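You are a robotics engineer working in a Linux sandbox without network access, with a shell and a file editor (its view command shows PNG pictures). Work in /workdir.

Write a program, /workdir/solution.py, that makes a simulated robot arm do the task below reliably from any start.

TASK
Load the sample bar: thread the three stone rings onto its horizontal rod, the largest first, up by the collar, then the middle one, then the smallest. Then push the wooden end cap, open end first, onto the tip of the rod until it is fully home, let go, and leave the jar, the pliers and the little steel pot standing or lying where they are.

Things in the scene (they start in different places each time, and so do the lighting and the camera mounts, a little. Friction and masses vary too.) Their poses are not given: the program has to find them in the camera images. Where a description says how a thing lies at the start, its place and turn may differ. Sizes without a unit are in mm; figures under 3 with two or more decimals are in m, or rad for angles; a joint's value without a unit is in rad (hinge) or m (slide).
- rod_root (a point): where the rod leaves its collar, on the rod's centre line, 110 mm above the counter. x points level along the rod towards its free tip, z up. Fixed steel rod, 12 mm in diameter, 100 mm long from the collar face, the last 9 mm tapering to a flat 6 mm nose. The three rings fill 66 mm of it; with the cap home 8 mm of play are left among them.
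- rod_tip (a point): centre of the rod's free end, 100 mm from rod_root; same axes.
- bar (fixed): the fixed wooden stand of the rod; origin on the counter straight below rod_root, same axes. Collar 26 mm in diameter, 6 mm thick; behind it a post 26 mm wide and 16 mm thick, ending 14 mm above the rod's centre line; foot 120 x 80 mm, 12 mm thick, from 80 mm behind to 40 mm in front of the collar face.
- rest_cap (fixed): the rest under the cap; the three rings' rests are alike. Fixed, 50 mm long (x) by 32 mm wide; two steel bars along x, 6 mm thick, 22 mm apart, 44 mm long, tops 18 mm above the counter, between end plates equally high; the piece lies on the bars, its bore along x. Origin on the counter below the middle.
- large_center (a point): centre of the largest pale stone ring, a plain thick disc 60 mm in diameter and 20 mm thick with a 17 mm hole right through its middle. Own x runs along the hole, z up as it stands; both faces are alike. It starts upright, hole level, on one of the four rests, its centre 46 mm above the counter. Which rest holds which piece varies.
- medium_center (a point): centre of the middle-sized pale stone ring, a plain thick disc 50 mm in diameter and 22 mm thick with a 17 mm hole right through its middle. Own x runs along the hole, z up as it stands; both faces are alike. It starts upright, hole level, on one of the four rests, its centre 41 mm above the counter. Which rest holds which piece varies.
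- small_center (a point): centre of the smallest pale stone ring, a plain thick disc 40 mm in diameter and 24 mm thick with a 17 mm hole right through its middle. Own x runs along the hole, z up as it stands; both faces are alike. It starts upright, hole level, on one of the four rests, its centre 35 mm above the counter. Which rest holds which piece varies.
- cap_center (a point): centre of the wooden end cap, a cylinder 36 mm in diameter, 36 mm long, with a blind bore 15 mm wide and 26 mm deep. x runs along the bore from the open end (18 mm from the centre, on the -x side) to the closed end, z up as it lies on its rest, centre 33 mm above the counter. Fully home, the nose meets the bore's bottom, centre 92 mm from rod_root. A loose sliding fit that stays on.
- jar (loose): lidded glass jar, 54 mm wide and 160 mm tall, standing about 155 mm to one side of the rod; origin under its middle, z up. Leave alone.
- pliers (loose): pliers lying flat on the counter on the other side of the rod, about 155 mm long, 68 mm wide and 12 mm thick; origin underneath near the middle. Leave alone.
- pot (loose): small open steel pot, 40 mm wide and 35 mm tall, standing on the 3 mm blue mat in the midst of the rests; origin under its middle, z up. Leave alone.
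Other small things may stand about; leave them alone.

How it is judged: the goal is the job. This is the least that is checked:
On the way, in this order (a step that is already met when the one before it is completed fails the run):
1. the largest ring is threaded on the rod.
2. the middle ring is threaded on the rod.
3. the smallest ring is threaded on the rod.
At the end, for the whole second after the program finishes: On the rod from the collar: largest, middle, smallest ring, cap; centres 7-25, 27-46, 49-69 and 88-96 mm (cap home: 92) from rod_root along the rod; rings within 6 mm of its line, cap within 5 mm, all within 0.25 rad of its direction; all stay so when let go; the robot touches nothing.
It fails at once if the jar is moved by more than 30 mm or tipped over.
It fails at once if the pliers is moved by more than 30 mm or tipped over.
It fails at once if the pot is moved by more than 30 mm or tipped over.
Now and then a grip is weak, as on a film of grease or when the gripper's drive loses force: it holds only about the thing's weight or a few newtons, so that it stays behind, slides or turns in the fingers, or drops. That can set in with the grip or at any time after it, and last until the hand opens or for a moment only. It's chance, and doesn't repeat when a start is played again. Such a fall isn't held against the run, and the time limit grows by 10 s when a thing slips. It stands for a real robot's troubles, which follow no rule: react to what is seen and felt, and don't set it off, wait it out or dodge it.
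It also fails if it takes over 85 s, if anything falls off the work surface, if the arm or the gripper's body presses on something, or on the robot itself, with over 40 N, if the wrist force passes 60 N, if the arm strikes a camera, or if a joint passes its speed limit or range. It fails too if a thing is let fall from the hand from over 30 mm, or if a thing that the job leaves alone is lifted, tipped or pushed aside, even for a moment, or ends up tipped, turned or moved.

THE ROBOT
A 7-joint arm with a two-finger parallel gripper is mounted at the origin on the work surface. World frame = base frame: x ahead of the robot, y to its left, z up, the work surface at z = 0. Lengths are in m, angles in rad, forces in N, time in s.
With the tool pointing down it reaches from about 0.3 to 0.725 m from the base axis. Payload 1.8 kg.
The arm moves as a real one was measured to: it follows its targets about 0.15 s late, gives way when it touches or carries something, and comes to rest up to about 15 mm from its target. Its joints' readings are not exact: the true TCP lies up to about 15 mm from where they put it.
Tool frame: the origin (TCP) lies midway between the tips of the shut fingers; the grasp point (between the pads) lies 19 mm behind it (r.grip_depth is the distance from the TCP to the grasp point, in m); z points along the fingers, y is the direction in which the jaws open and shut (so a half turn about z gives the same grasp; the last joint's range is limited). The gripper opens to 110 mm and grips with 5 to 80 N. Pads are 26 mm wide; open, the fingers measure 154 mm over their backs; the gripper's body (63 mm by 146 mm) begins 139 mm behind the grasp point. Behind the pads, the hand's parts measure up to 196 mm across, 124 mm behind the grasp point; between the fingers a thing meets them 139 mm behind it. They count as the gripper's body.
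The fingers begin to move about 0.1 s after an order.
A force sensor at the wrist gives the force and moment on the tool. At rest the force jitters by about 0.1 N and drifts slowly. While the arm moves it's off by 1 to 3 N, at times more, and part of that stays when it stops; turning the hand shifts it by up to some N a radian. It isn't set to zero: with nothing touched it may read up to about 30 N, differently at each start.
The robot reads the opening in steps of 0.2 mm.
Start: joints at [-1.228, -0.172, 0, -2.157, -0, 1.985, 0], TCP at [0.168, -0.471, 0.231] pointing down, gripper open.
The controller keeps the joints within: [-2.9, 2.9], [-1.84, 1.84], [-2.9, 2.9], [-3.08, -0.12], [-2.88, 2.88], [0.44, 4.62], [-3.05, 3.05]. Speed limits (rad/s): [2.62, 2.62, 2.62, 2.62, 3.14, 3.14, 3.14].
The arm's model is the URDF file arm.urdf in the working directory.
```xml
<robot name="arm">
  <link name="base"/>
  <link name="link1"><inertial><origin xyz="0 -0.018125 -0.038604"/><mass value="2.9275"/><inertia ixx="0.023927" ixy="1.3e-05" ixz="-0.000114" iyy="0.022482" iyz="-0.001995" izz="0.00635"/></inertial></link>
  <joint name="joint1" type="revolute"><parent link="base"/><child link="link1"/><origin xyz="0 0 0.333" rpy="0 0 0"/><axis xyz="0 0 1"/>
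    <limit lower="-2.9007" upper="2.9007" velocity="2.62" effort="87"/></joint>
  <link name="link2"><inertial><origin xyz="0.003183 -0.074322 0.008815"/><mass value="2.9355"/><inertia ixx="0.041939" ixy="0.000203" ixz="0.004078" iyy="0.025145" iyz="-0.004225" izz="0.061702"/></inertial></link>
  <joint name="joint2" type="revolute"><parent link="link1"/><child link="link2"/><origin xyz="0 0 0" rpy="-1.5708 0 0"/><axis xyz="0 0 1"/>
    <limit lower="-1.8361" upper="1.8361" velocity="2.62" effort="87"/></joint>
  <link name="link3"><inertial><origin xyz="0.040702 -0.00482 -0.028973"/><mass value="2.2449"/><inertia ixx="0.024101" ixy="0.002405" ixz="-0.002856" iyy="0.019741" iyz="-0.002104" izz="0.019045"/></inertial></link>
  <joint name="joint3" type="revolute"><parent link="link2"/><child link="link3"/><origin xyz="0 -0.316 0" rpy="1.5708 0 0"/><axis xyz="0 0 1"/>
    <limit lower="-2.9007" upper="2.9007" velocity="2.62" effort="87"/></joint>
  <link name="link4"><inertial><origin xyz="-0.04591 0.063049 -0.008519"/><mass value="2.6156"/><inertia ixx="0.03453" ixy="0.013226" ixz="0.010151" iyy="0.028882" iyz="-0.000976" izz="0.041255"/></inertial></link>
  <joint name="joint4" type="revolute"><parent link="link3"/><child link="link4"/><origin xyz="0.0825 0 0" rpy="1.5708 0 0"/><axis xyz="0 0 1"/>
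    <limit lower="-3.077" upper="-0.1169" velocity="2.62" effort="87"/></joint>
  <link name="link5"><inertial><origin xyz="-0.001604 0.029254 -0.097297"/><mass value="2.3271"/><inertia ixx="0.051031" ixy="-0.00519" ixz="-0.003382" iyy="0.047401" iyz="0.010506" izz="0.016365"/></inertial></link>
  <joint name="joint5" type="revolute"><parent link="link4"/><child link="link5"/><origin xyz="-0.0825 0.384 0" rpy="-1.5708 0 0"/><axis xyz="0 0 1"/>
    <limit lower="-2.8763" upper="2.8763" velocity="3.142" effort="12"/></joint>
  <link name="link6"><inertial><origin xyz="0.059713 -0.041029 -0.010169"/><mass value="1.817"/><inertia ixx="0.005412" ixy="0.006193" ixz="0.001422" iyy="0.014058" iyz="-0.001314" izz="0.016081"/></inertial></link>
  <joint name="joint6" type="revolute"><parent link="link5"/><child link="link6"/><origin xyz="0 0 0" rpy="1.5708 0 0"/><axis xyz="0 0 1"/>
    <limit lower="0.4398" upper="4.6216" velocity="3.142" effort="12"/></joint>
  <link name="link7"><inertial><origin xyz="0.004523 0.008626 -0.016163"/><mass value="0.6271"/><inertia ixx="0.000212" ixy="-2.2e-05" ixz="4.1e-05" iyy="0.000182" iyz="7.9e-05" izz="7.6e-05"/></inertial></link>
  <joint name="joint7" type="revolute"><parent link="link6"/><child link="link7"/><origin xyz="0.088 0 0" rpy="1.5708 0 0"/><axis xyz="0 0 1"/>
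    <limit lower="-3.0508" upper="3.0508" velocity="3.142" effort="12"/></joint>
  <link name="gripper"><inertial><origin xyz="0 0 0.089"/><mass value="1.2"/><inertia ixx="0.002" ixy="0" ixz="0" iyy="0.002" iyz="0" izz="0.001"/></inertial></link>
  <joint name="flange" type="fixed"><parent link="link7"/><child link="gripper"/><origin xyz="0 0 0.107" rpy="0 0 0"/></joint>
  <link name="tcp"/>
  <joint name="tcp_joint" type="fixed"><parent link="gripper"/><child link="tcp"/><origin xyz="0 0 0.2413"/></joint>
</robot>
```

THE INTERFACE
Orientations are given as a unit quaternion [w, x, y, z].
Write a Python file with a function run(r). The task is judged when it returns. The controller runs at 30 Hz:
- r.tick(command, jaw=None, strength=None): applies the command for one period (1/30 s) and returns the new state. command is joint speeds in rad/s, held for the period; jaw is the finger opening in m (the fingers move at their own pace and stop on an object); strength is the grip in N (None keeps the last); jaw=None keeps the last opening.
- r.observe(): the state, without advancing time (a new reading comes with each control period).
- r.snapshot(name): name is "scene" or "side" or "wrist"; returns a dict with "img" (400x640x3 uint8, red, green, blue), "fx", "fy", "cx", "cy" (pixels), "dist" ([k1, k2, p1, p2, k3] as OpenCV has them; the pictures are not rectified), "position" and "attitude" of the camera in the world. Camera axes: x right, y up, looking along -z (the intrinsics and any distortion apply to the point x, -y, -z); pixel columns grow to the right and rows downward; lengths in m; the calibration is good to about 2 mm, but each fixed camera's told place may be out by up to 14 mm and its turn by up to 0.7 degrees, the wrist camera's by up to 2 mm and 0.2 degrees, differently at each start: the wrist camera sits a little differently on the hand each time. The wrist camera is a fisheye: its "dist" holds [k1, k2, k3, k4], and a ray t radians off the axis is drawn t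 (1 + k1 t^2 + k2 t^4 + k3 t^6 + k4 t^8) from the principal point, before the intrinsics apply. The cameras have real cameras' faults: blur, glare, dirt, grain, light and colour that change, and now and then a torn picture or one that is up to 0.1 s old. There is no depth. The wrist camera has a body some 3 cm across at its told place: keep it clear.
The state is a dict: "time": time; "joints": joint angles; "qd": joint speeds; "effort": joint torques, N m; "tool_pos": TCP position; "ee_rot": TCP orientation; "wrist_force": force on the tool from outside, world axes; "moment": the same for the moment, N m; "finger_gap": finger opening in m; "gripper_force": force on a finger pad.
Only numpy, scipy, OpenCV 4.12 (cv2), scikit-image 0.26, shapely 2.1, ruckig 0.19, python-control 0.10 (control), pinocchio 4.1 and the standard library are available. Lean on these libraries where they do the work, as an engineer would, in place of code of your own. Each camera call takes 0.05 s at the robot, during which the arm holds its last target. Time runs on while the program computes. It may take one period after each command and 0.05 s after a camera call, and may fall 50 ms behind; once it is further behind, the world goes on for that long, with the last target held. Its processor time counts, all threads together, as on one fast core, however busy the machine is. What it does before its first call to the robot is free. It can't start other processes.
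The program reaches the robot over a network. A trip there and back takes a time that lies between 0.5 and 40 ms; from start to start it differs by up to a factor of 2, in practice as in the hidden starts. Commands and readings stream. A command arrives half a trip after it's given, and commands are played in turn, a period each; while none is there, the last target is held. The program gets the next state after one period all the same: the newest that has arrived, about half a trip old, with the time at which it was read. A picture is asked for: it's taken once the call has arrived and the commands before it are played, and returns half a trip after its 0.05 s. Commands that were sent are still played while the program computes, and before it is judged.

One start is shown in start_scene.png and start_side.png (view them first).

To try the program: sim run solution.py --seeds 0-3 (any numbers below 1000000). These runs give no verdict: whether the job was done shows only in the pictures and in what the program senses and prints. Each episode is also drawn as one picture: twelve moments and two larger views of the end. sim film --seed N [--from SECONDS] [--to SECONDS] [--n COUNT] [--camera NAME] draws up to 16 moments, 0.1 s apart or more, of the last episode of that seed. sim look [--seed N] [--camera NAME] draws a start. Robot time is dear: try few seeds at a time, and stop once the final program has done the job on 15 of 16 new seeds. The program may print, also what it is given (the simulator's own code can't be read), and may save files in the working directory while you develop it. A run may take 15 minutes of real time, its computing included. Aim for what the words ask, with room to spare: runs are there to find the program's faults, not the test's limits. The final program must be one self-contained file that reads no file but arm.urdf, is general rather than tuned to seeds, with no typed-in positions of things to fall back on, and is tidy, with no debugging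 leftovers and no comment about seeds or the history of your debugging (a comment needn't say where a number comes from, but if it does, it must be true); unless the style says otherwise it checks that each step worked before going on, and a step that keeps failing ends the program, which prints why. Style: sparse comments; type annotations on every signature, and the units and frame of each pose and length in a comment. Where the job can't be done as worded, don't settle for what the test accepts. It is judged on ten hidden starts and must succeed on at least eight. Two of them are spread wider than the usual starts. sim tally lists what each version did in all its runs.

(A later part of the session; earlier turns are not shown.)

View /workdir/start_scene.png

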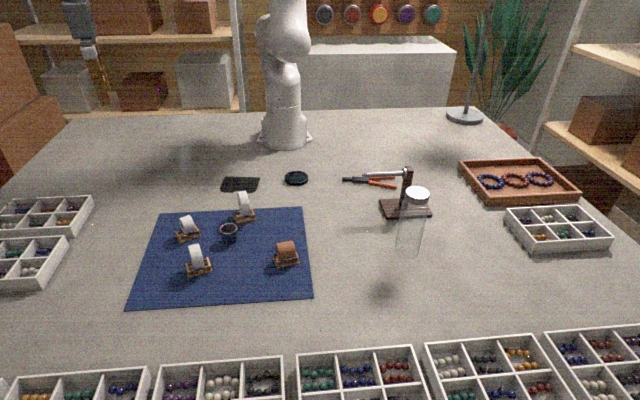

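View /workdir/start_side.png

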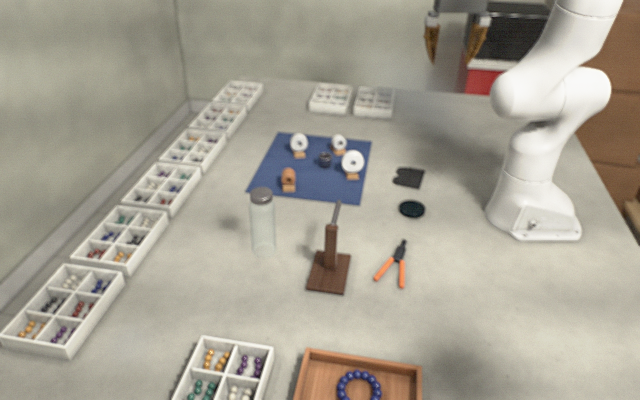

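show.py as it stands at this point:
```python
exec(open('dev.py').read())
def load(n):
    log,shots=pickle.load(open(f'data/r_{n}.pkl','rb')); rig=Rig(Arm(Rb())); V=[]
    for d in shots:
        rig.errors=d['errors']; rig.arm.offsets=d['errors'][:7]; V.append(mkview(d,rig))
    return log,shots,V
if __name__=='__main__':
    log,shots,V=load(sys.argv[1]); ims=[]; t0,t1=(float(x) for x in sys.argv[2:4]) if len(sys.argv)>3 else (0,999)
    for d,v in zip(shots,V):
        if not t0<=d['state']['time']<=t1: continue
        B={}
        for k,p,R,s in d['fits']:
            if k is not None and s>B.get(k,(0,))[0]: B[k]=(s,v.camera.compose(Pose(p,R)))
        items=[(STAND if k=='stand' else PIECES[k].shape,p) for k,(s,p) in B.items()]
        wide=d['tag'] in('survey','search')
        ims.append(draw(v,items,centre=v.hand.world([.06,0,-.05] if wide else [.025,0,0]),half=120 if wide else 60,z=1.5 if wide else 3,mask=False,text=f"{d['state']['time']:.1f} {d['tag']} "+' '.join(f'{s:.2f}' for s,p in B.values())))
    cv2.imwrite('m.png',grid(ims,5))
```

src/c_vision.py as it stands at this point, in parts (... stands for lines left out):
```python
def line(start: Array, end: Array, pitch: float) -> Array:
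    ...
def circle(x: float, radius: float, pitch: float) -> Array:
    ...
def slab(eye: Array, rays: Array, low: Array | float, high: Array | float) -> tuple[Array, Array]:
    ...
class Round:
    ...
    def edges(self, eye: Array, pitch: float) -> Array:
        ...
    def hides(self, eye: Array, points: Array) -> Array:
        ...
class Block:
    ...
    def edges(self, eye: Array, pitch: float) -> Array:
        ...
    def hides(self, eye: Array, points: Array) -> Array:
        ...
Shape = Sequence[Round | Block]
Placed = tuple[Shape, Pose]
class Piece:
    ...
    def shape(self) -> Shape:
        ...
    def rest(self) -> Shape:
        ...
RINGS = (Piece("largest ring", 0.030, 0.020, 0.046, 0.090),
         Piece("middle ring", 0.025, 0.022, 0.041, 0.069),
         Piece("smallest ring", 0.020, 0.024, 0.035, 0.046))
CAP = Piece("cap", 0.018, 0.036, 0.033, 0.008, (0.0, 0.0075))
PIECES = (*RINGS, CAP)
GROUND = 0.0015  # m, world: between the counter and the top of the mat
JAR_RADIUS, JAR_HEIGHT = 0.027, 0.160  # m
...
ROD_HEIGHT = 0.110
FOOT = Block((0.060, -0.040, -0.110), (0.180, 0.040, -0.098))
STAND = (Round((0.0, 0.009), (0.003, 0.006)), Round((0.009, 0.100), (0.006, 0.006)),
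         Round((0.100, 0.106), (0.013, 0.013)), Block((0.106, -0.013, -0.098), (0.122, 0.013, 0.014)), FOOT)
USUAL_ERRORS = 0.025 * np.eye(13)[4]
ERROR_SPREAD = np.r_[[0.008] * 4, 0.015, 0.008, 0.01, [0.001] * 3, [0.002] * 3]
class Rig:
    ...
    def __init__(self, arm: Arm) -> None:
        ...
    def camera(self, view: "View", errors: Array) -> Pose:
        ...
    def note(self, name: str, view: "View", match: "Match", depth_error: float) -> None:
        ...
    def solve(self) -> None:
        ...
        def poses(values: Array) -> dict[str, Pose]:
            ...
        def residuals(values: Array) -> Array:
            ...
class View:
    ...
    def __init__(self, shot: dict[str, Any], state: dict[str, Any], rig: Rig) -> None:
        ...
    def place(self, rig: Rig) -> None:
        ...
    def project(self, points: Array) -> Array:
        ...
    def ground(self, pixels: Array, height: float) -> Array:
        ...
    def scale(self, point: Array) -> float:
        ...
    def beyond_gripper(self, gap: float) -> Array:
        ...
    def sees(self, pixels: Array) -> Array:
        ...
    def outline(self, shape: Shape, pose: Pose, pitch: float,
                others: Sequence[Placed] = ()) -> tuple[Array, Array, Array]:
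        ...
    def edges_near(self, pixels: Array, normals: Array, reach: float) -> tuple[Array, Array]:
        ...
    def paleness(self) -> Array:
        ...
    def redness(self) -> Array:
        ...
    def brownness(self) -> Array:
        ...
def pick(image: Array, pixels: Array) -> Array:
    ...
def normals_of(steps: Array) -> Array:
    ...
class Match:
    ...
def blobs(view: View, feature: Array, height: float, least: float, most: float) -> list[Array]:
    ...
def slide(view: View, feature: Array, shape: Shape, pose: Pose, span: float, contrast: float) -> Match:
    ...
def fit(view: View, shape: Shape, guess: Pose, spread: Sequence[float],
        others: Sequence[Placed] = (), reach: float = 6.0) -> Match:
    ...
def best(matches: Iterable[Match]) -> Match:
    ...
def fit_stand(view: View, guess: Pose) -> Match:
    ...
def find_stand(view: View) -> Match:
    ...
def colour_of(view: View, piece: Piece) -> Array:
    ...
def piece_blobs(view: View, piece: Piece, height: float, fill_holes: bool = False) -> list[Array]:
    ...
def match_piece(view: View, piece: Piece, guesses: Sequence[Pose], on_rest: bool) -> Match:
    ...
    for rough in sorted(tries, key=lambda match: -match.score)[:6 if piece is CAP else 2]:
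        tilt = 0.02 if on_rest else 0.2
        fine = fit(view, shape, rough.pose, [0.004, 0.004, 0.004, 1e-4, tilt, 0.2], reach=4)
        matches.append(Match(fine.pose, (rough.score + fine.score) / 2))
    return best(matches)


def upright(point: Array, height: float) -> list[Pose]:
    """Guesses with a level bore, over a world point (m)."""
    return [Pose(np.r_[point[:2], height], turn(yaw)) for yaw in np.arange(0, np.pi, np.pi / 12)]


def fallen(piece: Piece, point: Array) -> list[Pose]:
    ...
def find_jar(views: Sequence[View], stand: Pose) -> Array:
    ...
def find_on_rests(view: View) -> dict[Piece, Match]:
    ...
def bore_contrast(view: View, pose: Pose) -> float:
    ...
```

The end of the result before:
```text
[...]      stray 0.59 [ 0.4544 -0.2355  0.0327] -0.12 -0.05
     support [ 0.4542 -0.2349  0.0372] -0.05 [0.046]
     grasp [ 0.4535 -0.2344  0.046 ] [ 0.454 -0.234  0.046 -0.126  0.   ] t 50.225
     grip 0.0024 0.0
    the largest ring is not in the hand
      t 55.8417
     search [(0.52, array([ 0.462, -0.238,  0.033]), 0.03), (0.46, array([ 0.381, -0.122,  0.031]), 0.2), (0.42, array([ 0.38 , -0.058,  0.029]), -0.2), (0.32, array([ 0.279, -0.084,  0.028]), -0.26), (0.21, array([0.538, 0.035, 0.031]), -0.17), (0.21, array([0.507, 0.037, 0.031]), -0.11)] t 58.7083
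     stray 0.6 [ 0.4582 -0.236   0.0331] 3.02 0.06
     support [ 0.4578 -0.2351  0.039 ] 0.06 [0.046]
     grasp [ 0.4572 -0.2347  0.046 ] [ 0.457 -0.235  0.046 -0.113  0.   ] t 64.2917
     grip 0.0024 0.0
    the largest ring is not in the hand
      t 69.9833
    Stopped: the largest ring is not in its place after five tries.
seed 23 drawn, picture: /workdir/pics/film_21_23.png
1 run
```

```bash
cd /workdir; python3 show.py 178979024 10 37; cp m.png m2.png; python3 show.py 176254189 51 90
```

View /workdir/m2.png

View /workdir/m.png

View /workdir/pics/film_18_20.png

View /workdir/pics/film_21_23.png

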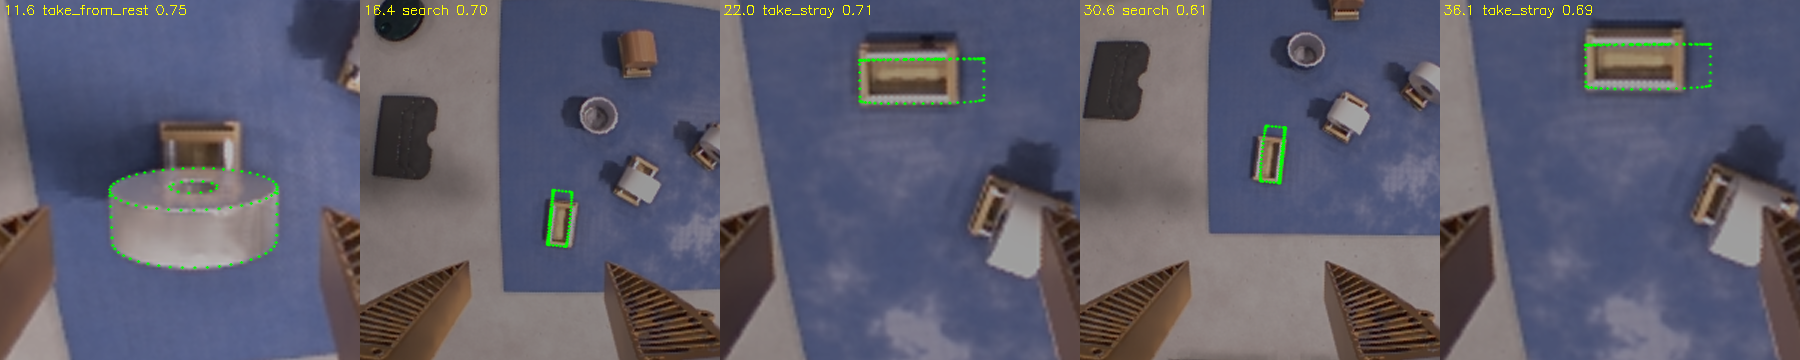

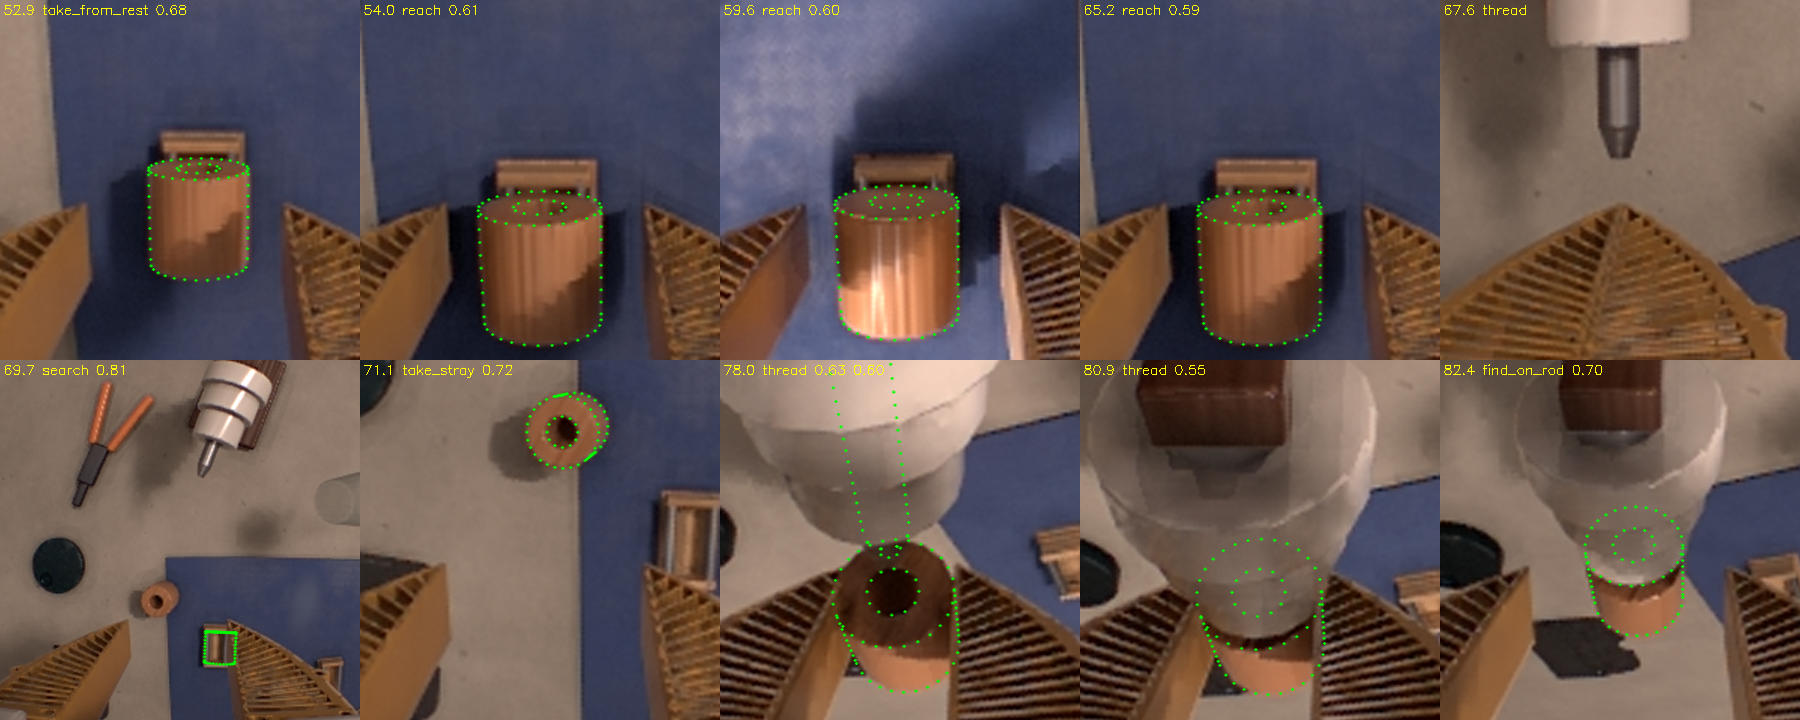

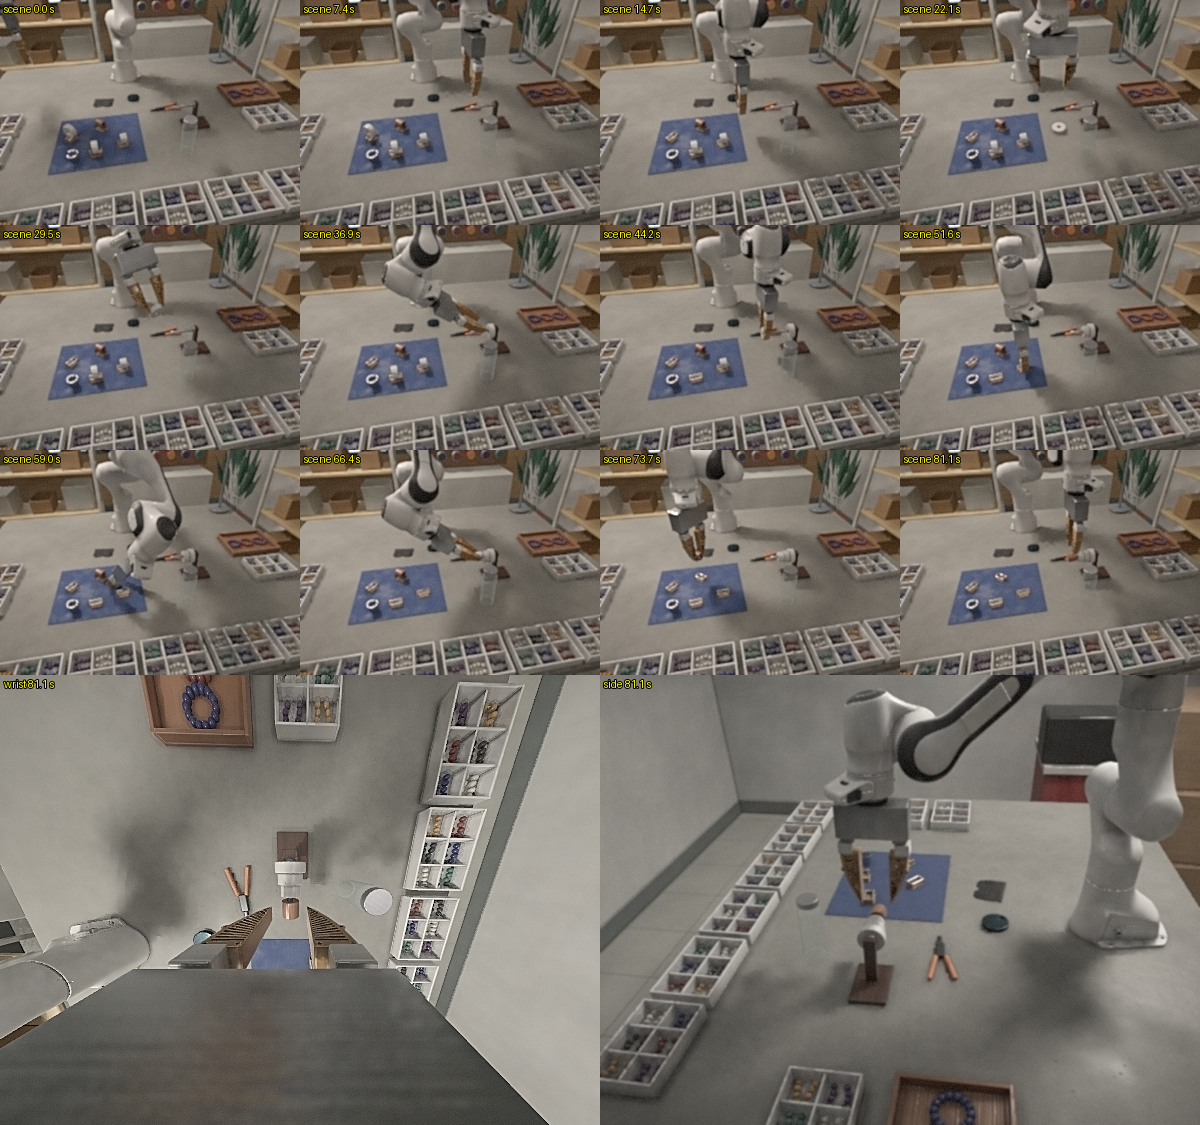

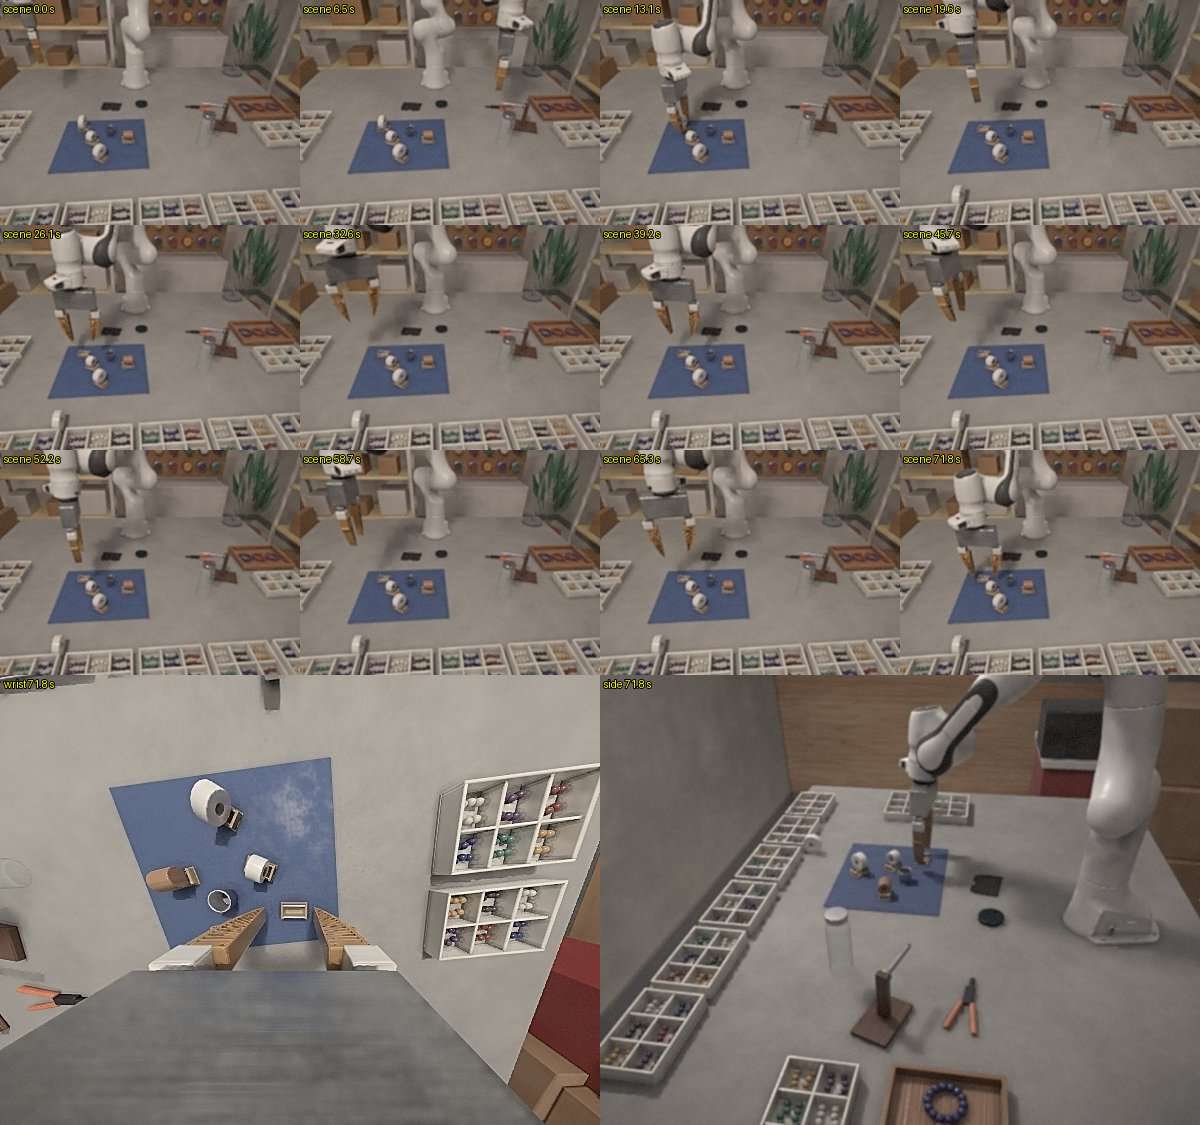

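```bash
cd /workdir; cat /tmp/all.py > probe3.py; cat >> probe3.py <<'E'

import pickle,time
def run(r):
    job=Job(r); arm=job.arm; out=[]
    arm.move(np.r_[RIGHT_VIEWS[0], LOOK_HEIGHT, np.pi / 2, 0.12], speed=0.7); m=find_on_rests(job.look())[CAP]
    for k in (0,1):
        pose=Pose(np.r_[m.pose.position[:2],.033],turn(m.pose.yaw%np.pi-k*np.pi))
        for dist in ((.16,.11) if k==0 else (.11,.16)):
            arm.move(backed(np.r_[pose.position,m.pose.yaw%np.pi-k*np.pi,.45],dist),speed=.5) if not(k==1 and dist==.11) else arm.move(np.r_[pose.position[:2],.2,m.pose.yaw%np.pi-np.pi,0],backed(np.r_[pose.position,m.pose.yaw%np.pi-np.pi,.45],dist))
            arm.settle(.004); d=r.snapshot('wrist'); d['state']=arm.state; out.append((d,k,pose.position,pose.rotation))
    pickle.dump(out,open(f'data/b_{time.time_ns()}.pkl','wb'))
E
sim run probe3.py --seeds 21,14,13,24,25,26 | grep -v drawn
cat > t7.py <<'E'
exec(open('dev.py').read())
ims=[]
for f in sorted(glob.glob('data/b_*')):
    rig=Rig(Arm(Rb()))
    for d,k,p,R in pickle.load(open(f,'rb')):
        v=mkview(d,rig); m=fit(v,CAP.shape,Pose(p,R),[.004,.004,.002,1e-4,.02,.08],reach=8)
        ims.append(draw(v,[],centre=m.pose.position,half=25,z=5,mask=False,text=f'{k} {m.score:.2f} {bore_contrast(v,m.pose):.2f}'))
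cv2.imwrite('m.png',grid(ims,8))
E
python3 t7.py
```

View /workdir/m.png

```text
seed 21: ran (13.4 s, 0.51 s of it while the program computed)
  peaks (forces smoothed over 0.04 s; joint_speed as a share of its limit): {'wrist_N': 4.52, 'joint_speed': 0.61}
seed 14: ran (13.37 s, 0.47 s of it while the program computed)
  peaks (forces smoothed over 0.04 s; joint_speed as a share of its limit): {'wrist_N': 4.63, 'joint_speed': 0.79}
seed 13: ran (13.36 s, 0.46 s of it while the program computed)
  peaks (forces smoothed over 0.04 s; joint_speed as a share of its limit): {'wrist_N': 4.57, 'joint_speed': 0.54}
seed 24: ran (13.57 s, 0.62 s of it while the program computed)
  peaks (forces smoothed over 0.04 s; joint_speed as a share of its limit): {'wrist_N': 5.11, 'joint_speed': 0.55}
seed 25: ran (13.28 s, 0.18 s of it while the program computed)
  peaks (forces smoothed over 0.04 s; joint_speed as a share of its limit): {'wrist_N': 13.69, 'joint_speed': 0.76}
seed 26: ran (13.42 s, 0.47 s of it while the program computed)
  peaks (forces smoothed over 0.04 s; joint_speed as a share of its limit): {'wrist_N': 4.85, 'joint_speed': 0.59}
6 run
```

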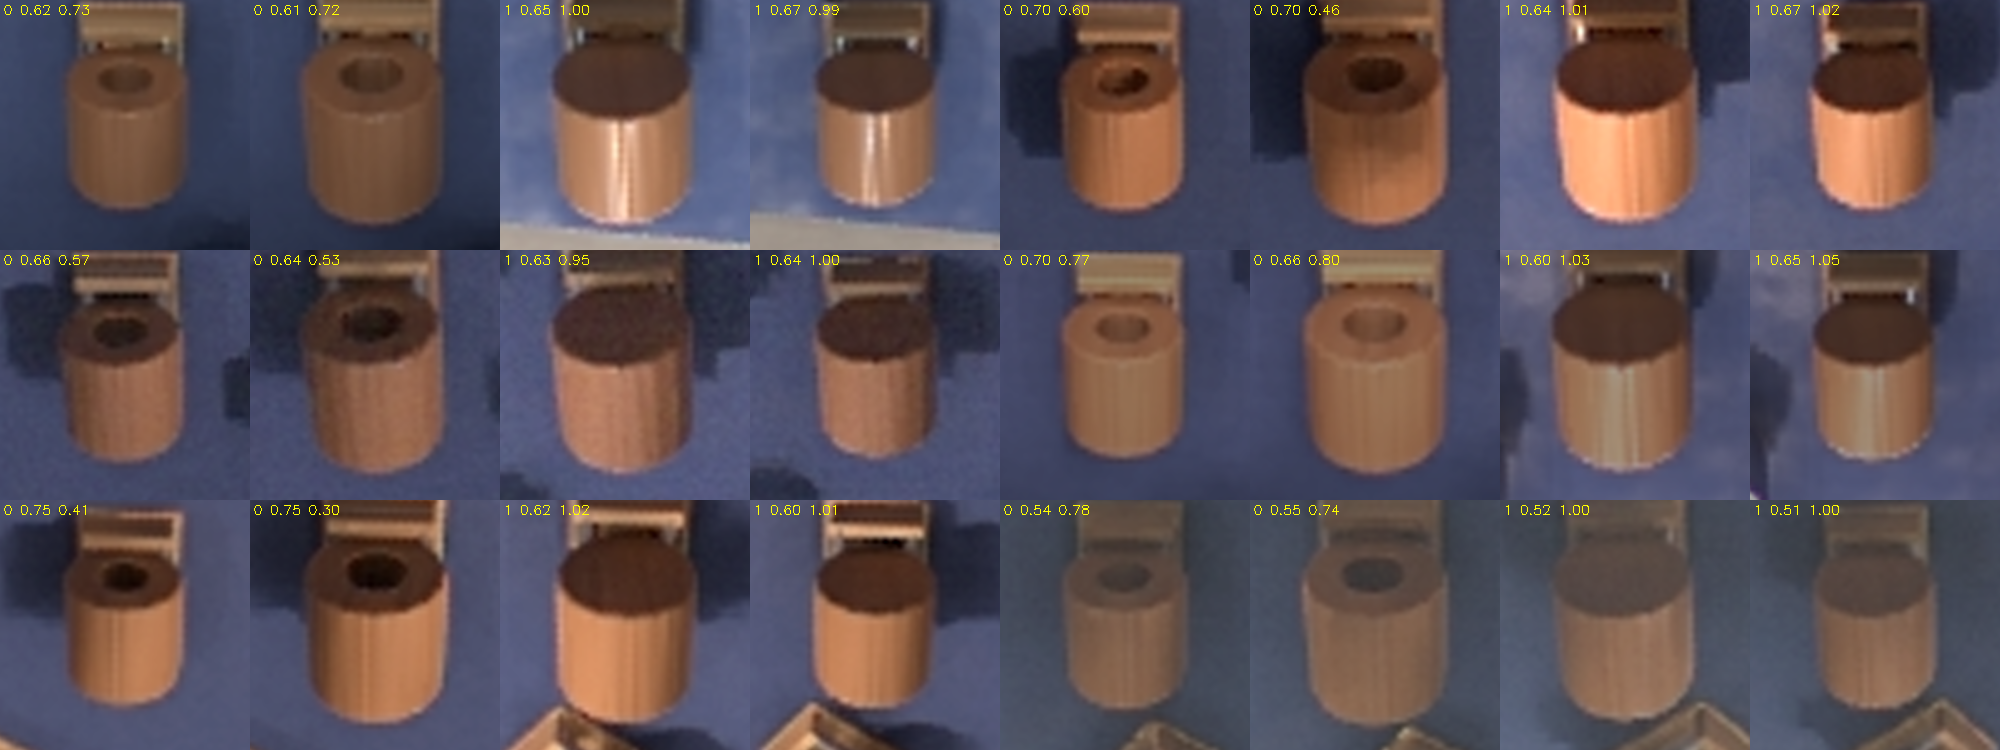

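```bash
cd /workdir; sim film --seed 25 --from 3 --to 13.2 --n 16 --camera scene
cat > t8.py <<'E'
exec(open('show.py').read().split("if __name__")[0]); exec(open('src/d_job.py').read())
ims=[]
for n,order in (('174872391',[0,2]),('176254189',[1,3]),('177749806',[2]),('178979024',[0,0])):
    log,shots,V=load(n); i=0
    for d,v in zip(shots,V):
        if d['tag']=='search' and i<len(order):
            pc=PIECES[order[i]]; i+=1
            for pt in piece_blobs(v,pc,.025,True)[:6]:
                m=match_piece(v,pc,fallen(pc,pt),False)
                if m.score>.4: ims.append(draw(v,[(pc.shape,m.pose)],half=30,z=3.5,mask=False,text=f'{pc.name[:3]} {m.score:.2f}'))
cv2.imwrite('m.png',grid(ims,8))
E
python3 t8.py; ls -t pics | head -1
```

View /workdir/m.png

```text
picture: /workdir/pics/part_0_25.png
part_0_25.png
```

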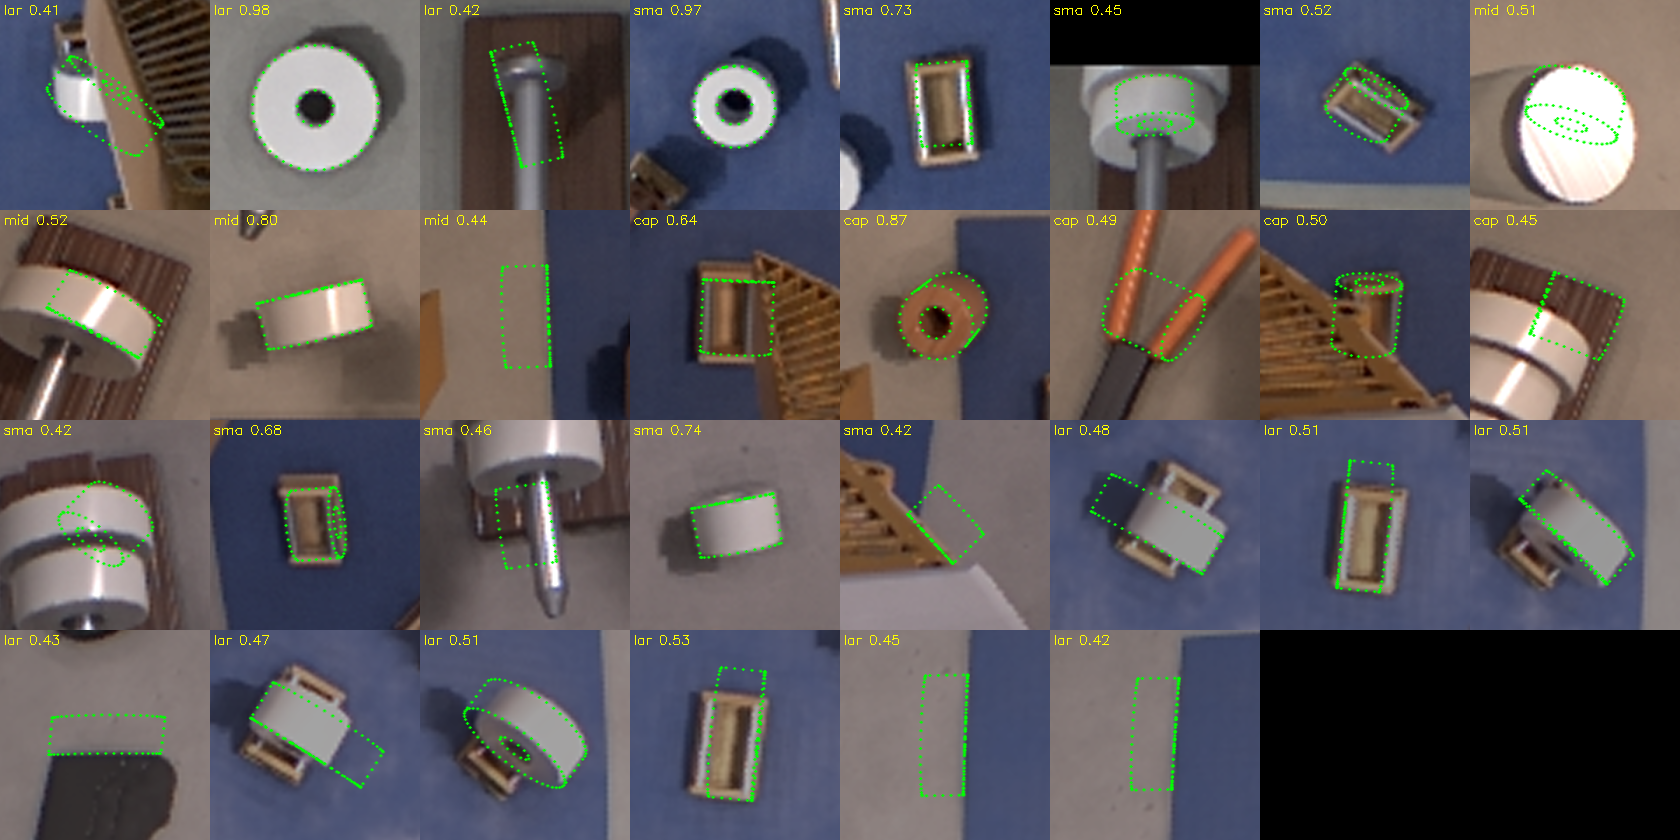

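View /workdir/pics/part_0_25.png

```bash
cd /workdir; python3 - <<'E'
v=open('src/c_vision.py').read()
v=v.replace('''def upright(''','''def mottling(view: View, piece: Piece, pose: Pose) -> float:
    """Spread of the hue inside a piece's outline: small for stone or wood, large for an empty rest."""
    hull = cv2.convexHull(view.outline(piece.shape, pose, 0.004)[1].astype(np.float32))[:, 0]
    inner = hull.mean(axis=0) + (hull - hull.mean(axis=0)) * np.array([0.35, 0.5, 0.65, 0.8])[:, None, None]
    low, high = np.percentile(pick(view.redness, inner), [12, 88])
    return float(high - low)


def upright(''')
open('src/c_vision.py','w').write(v)
E
sed -i "s/{m.score:.2f}'/{m.score:.2f} {mottling(v,pc,m.pose):.2f}'/; s/if d\['tag'\]=='search' and i<len(order):/if d['tag'] in('search','take_stray') and i<2*len(order):/; s/order\[i\]/order[i\/\/2]/; s/m.score>.4:/m.score>.5:/" t8.py; python3 t8.py
```

View /workdir/m.png

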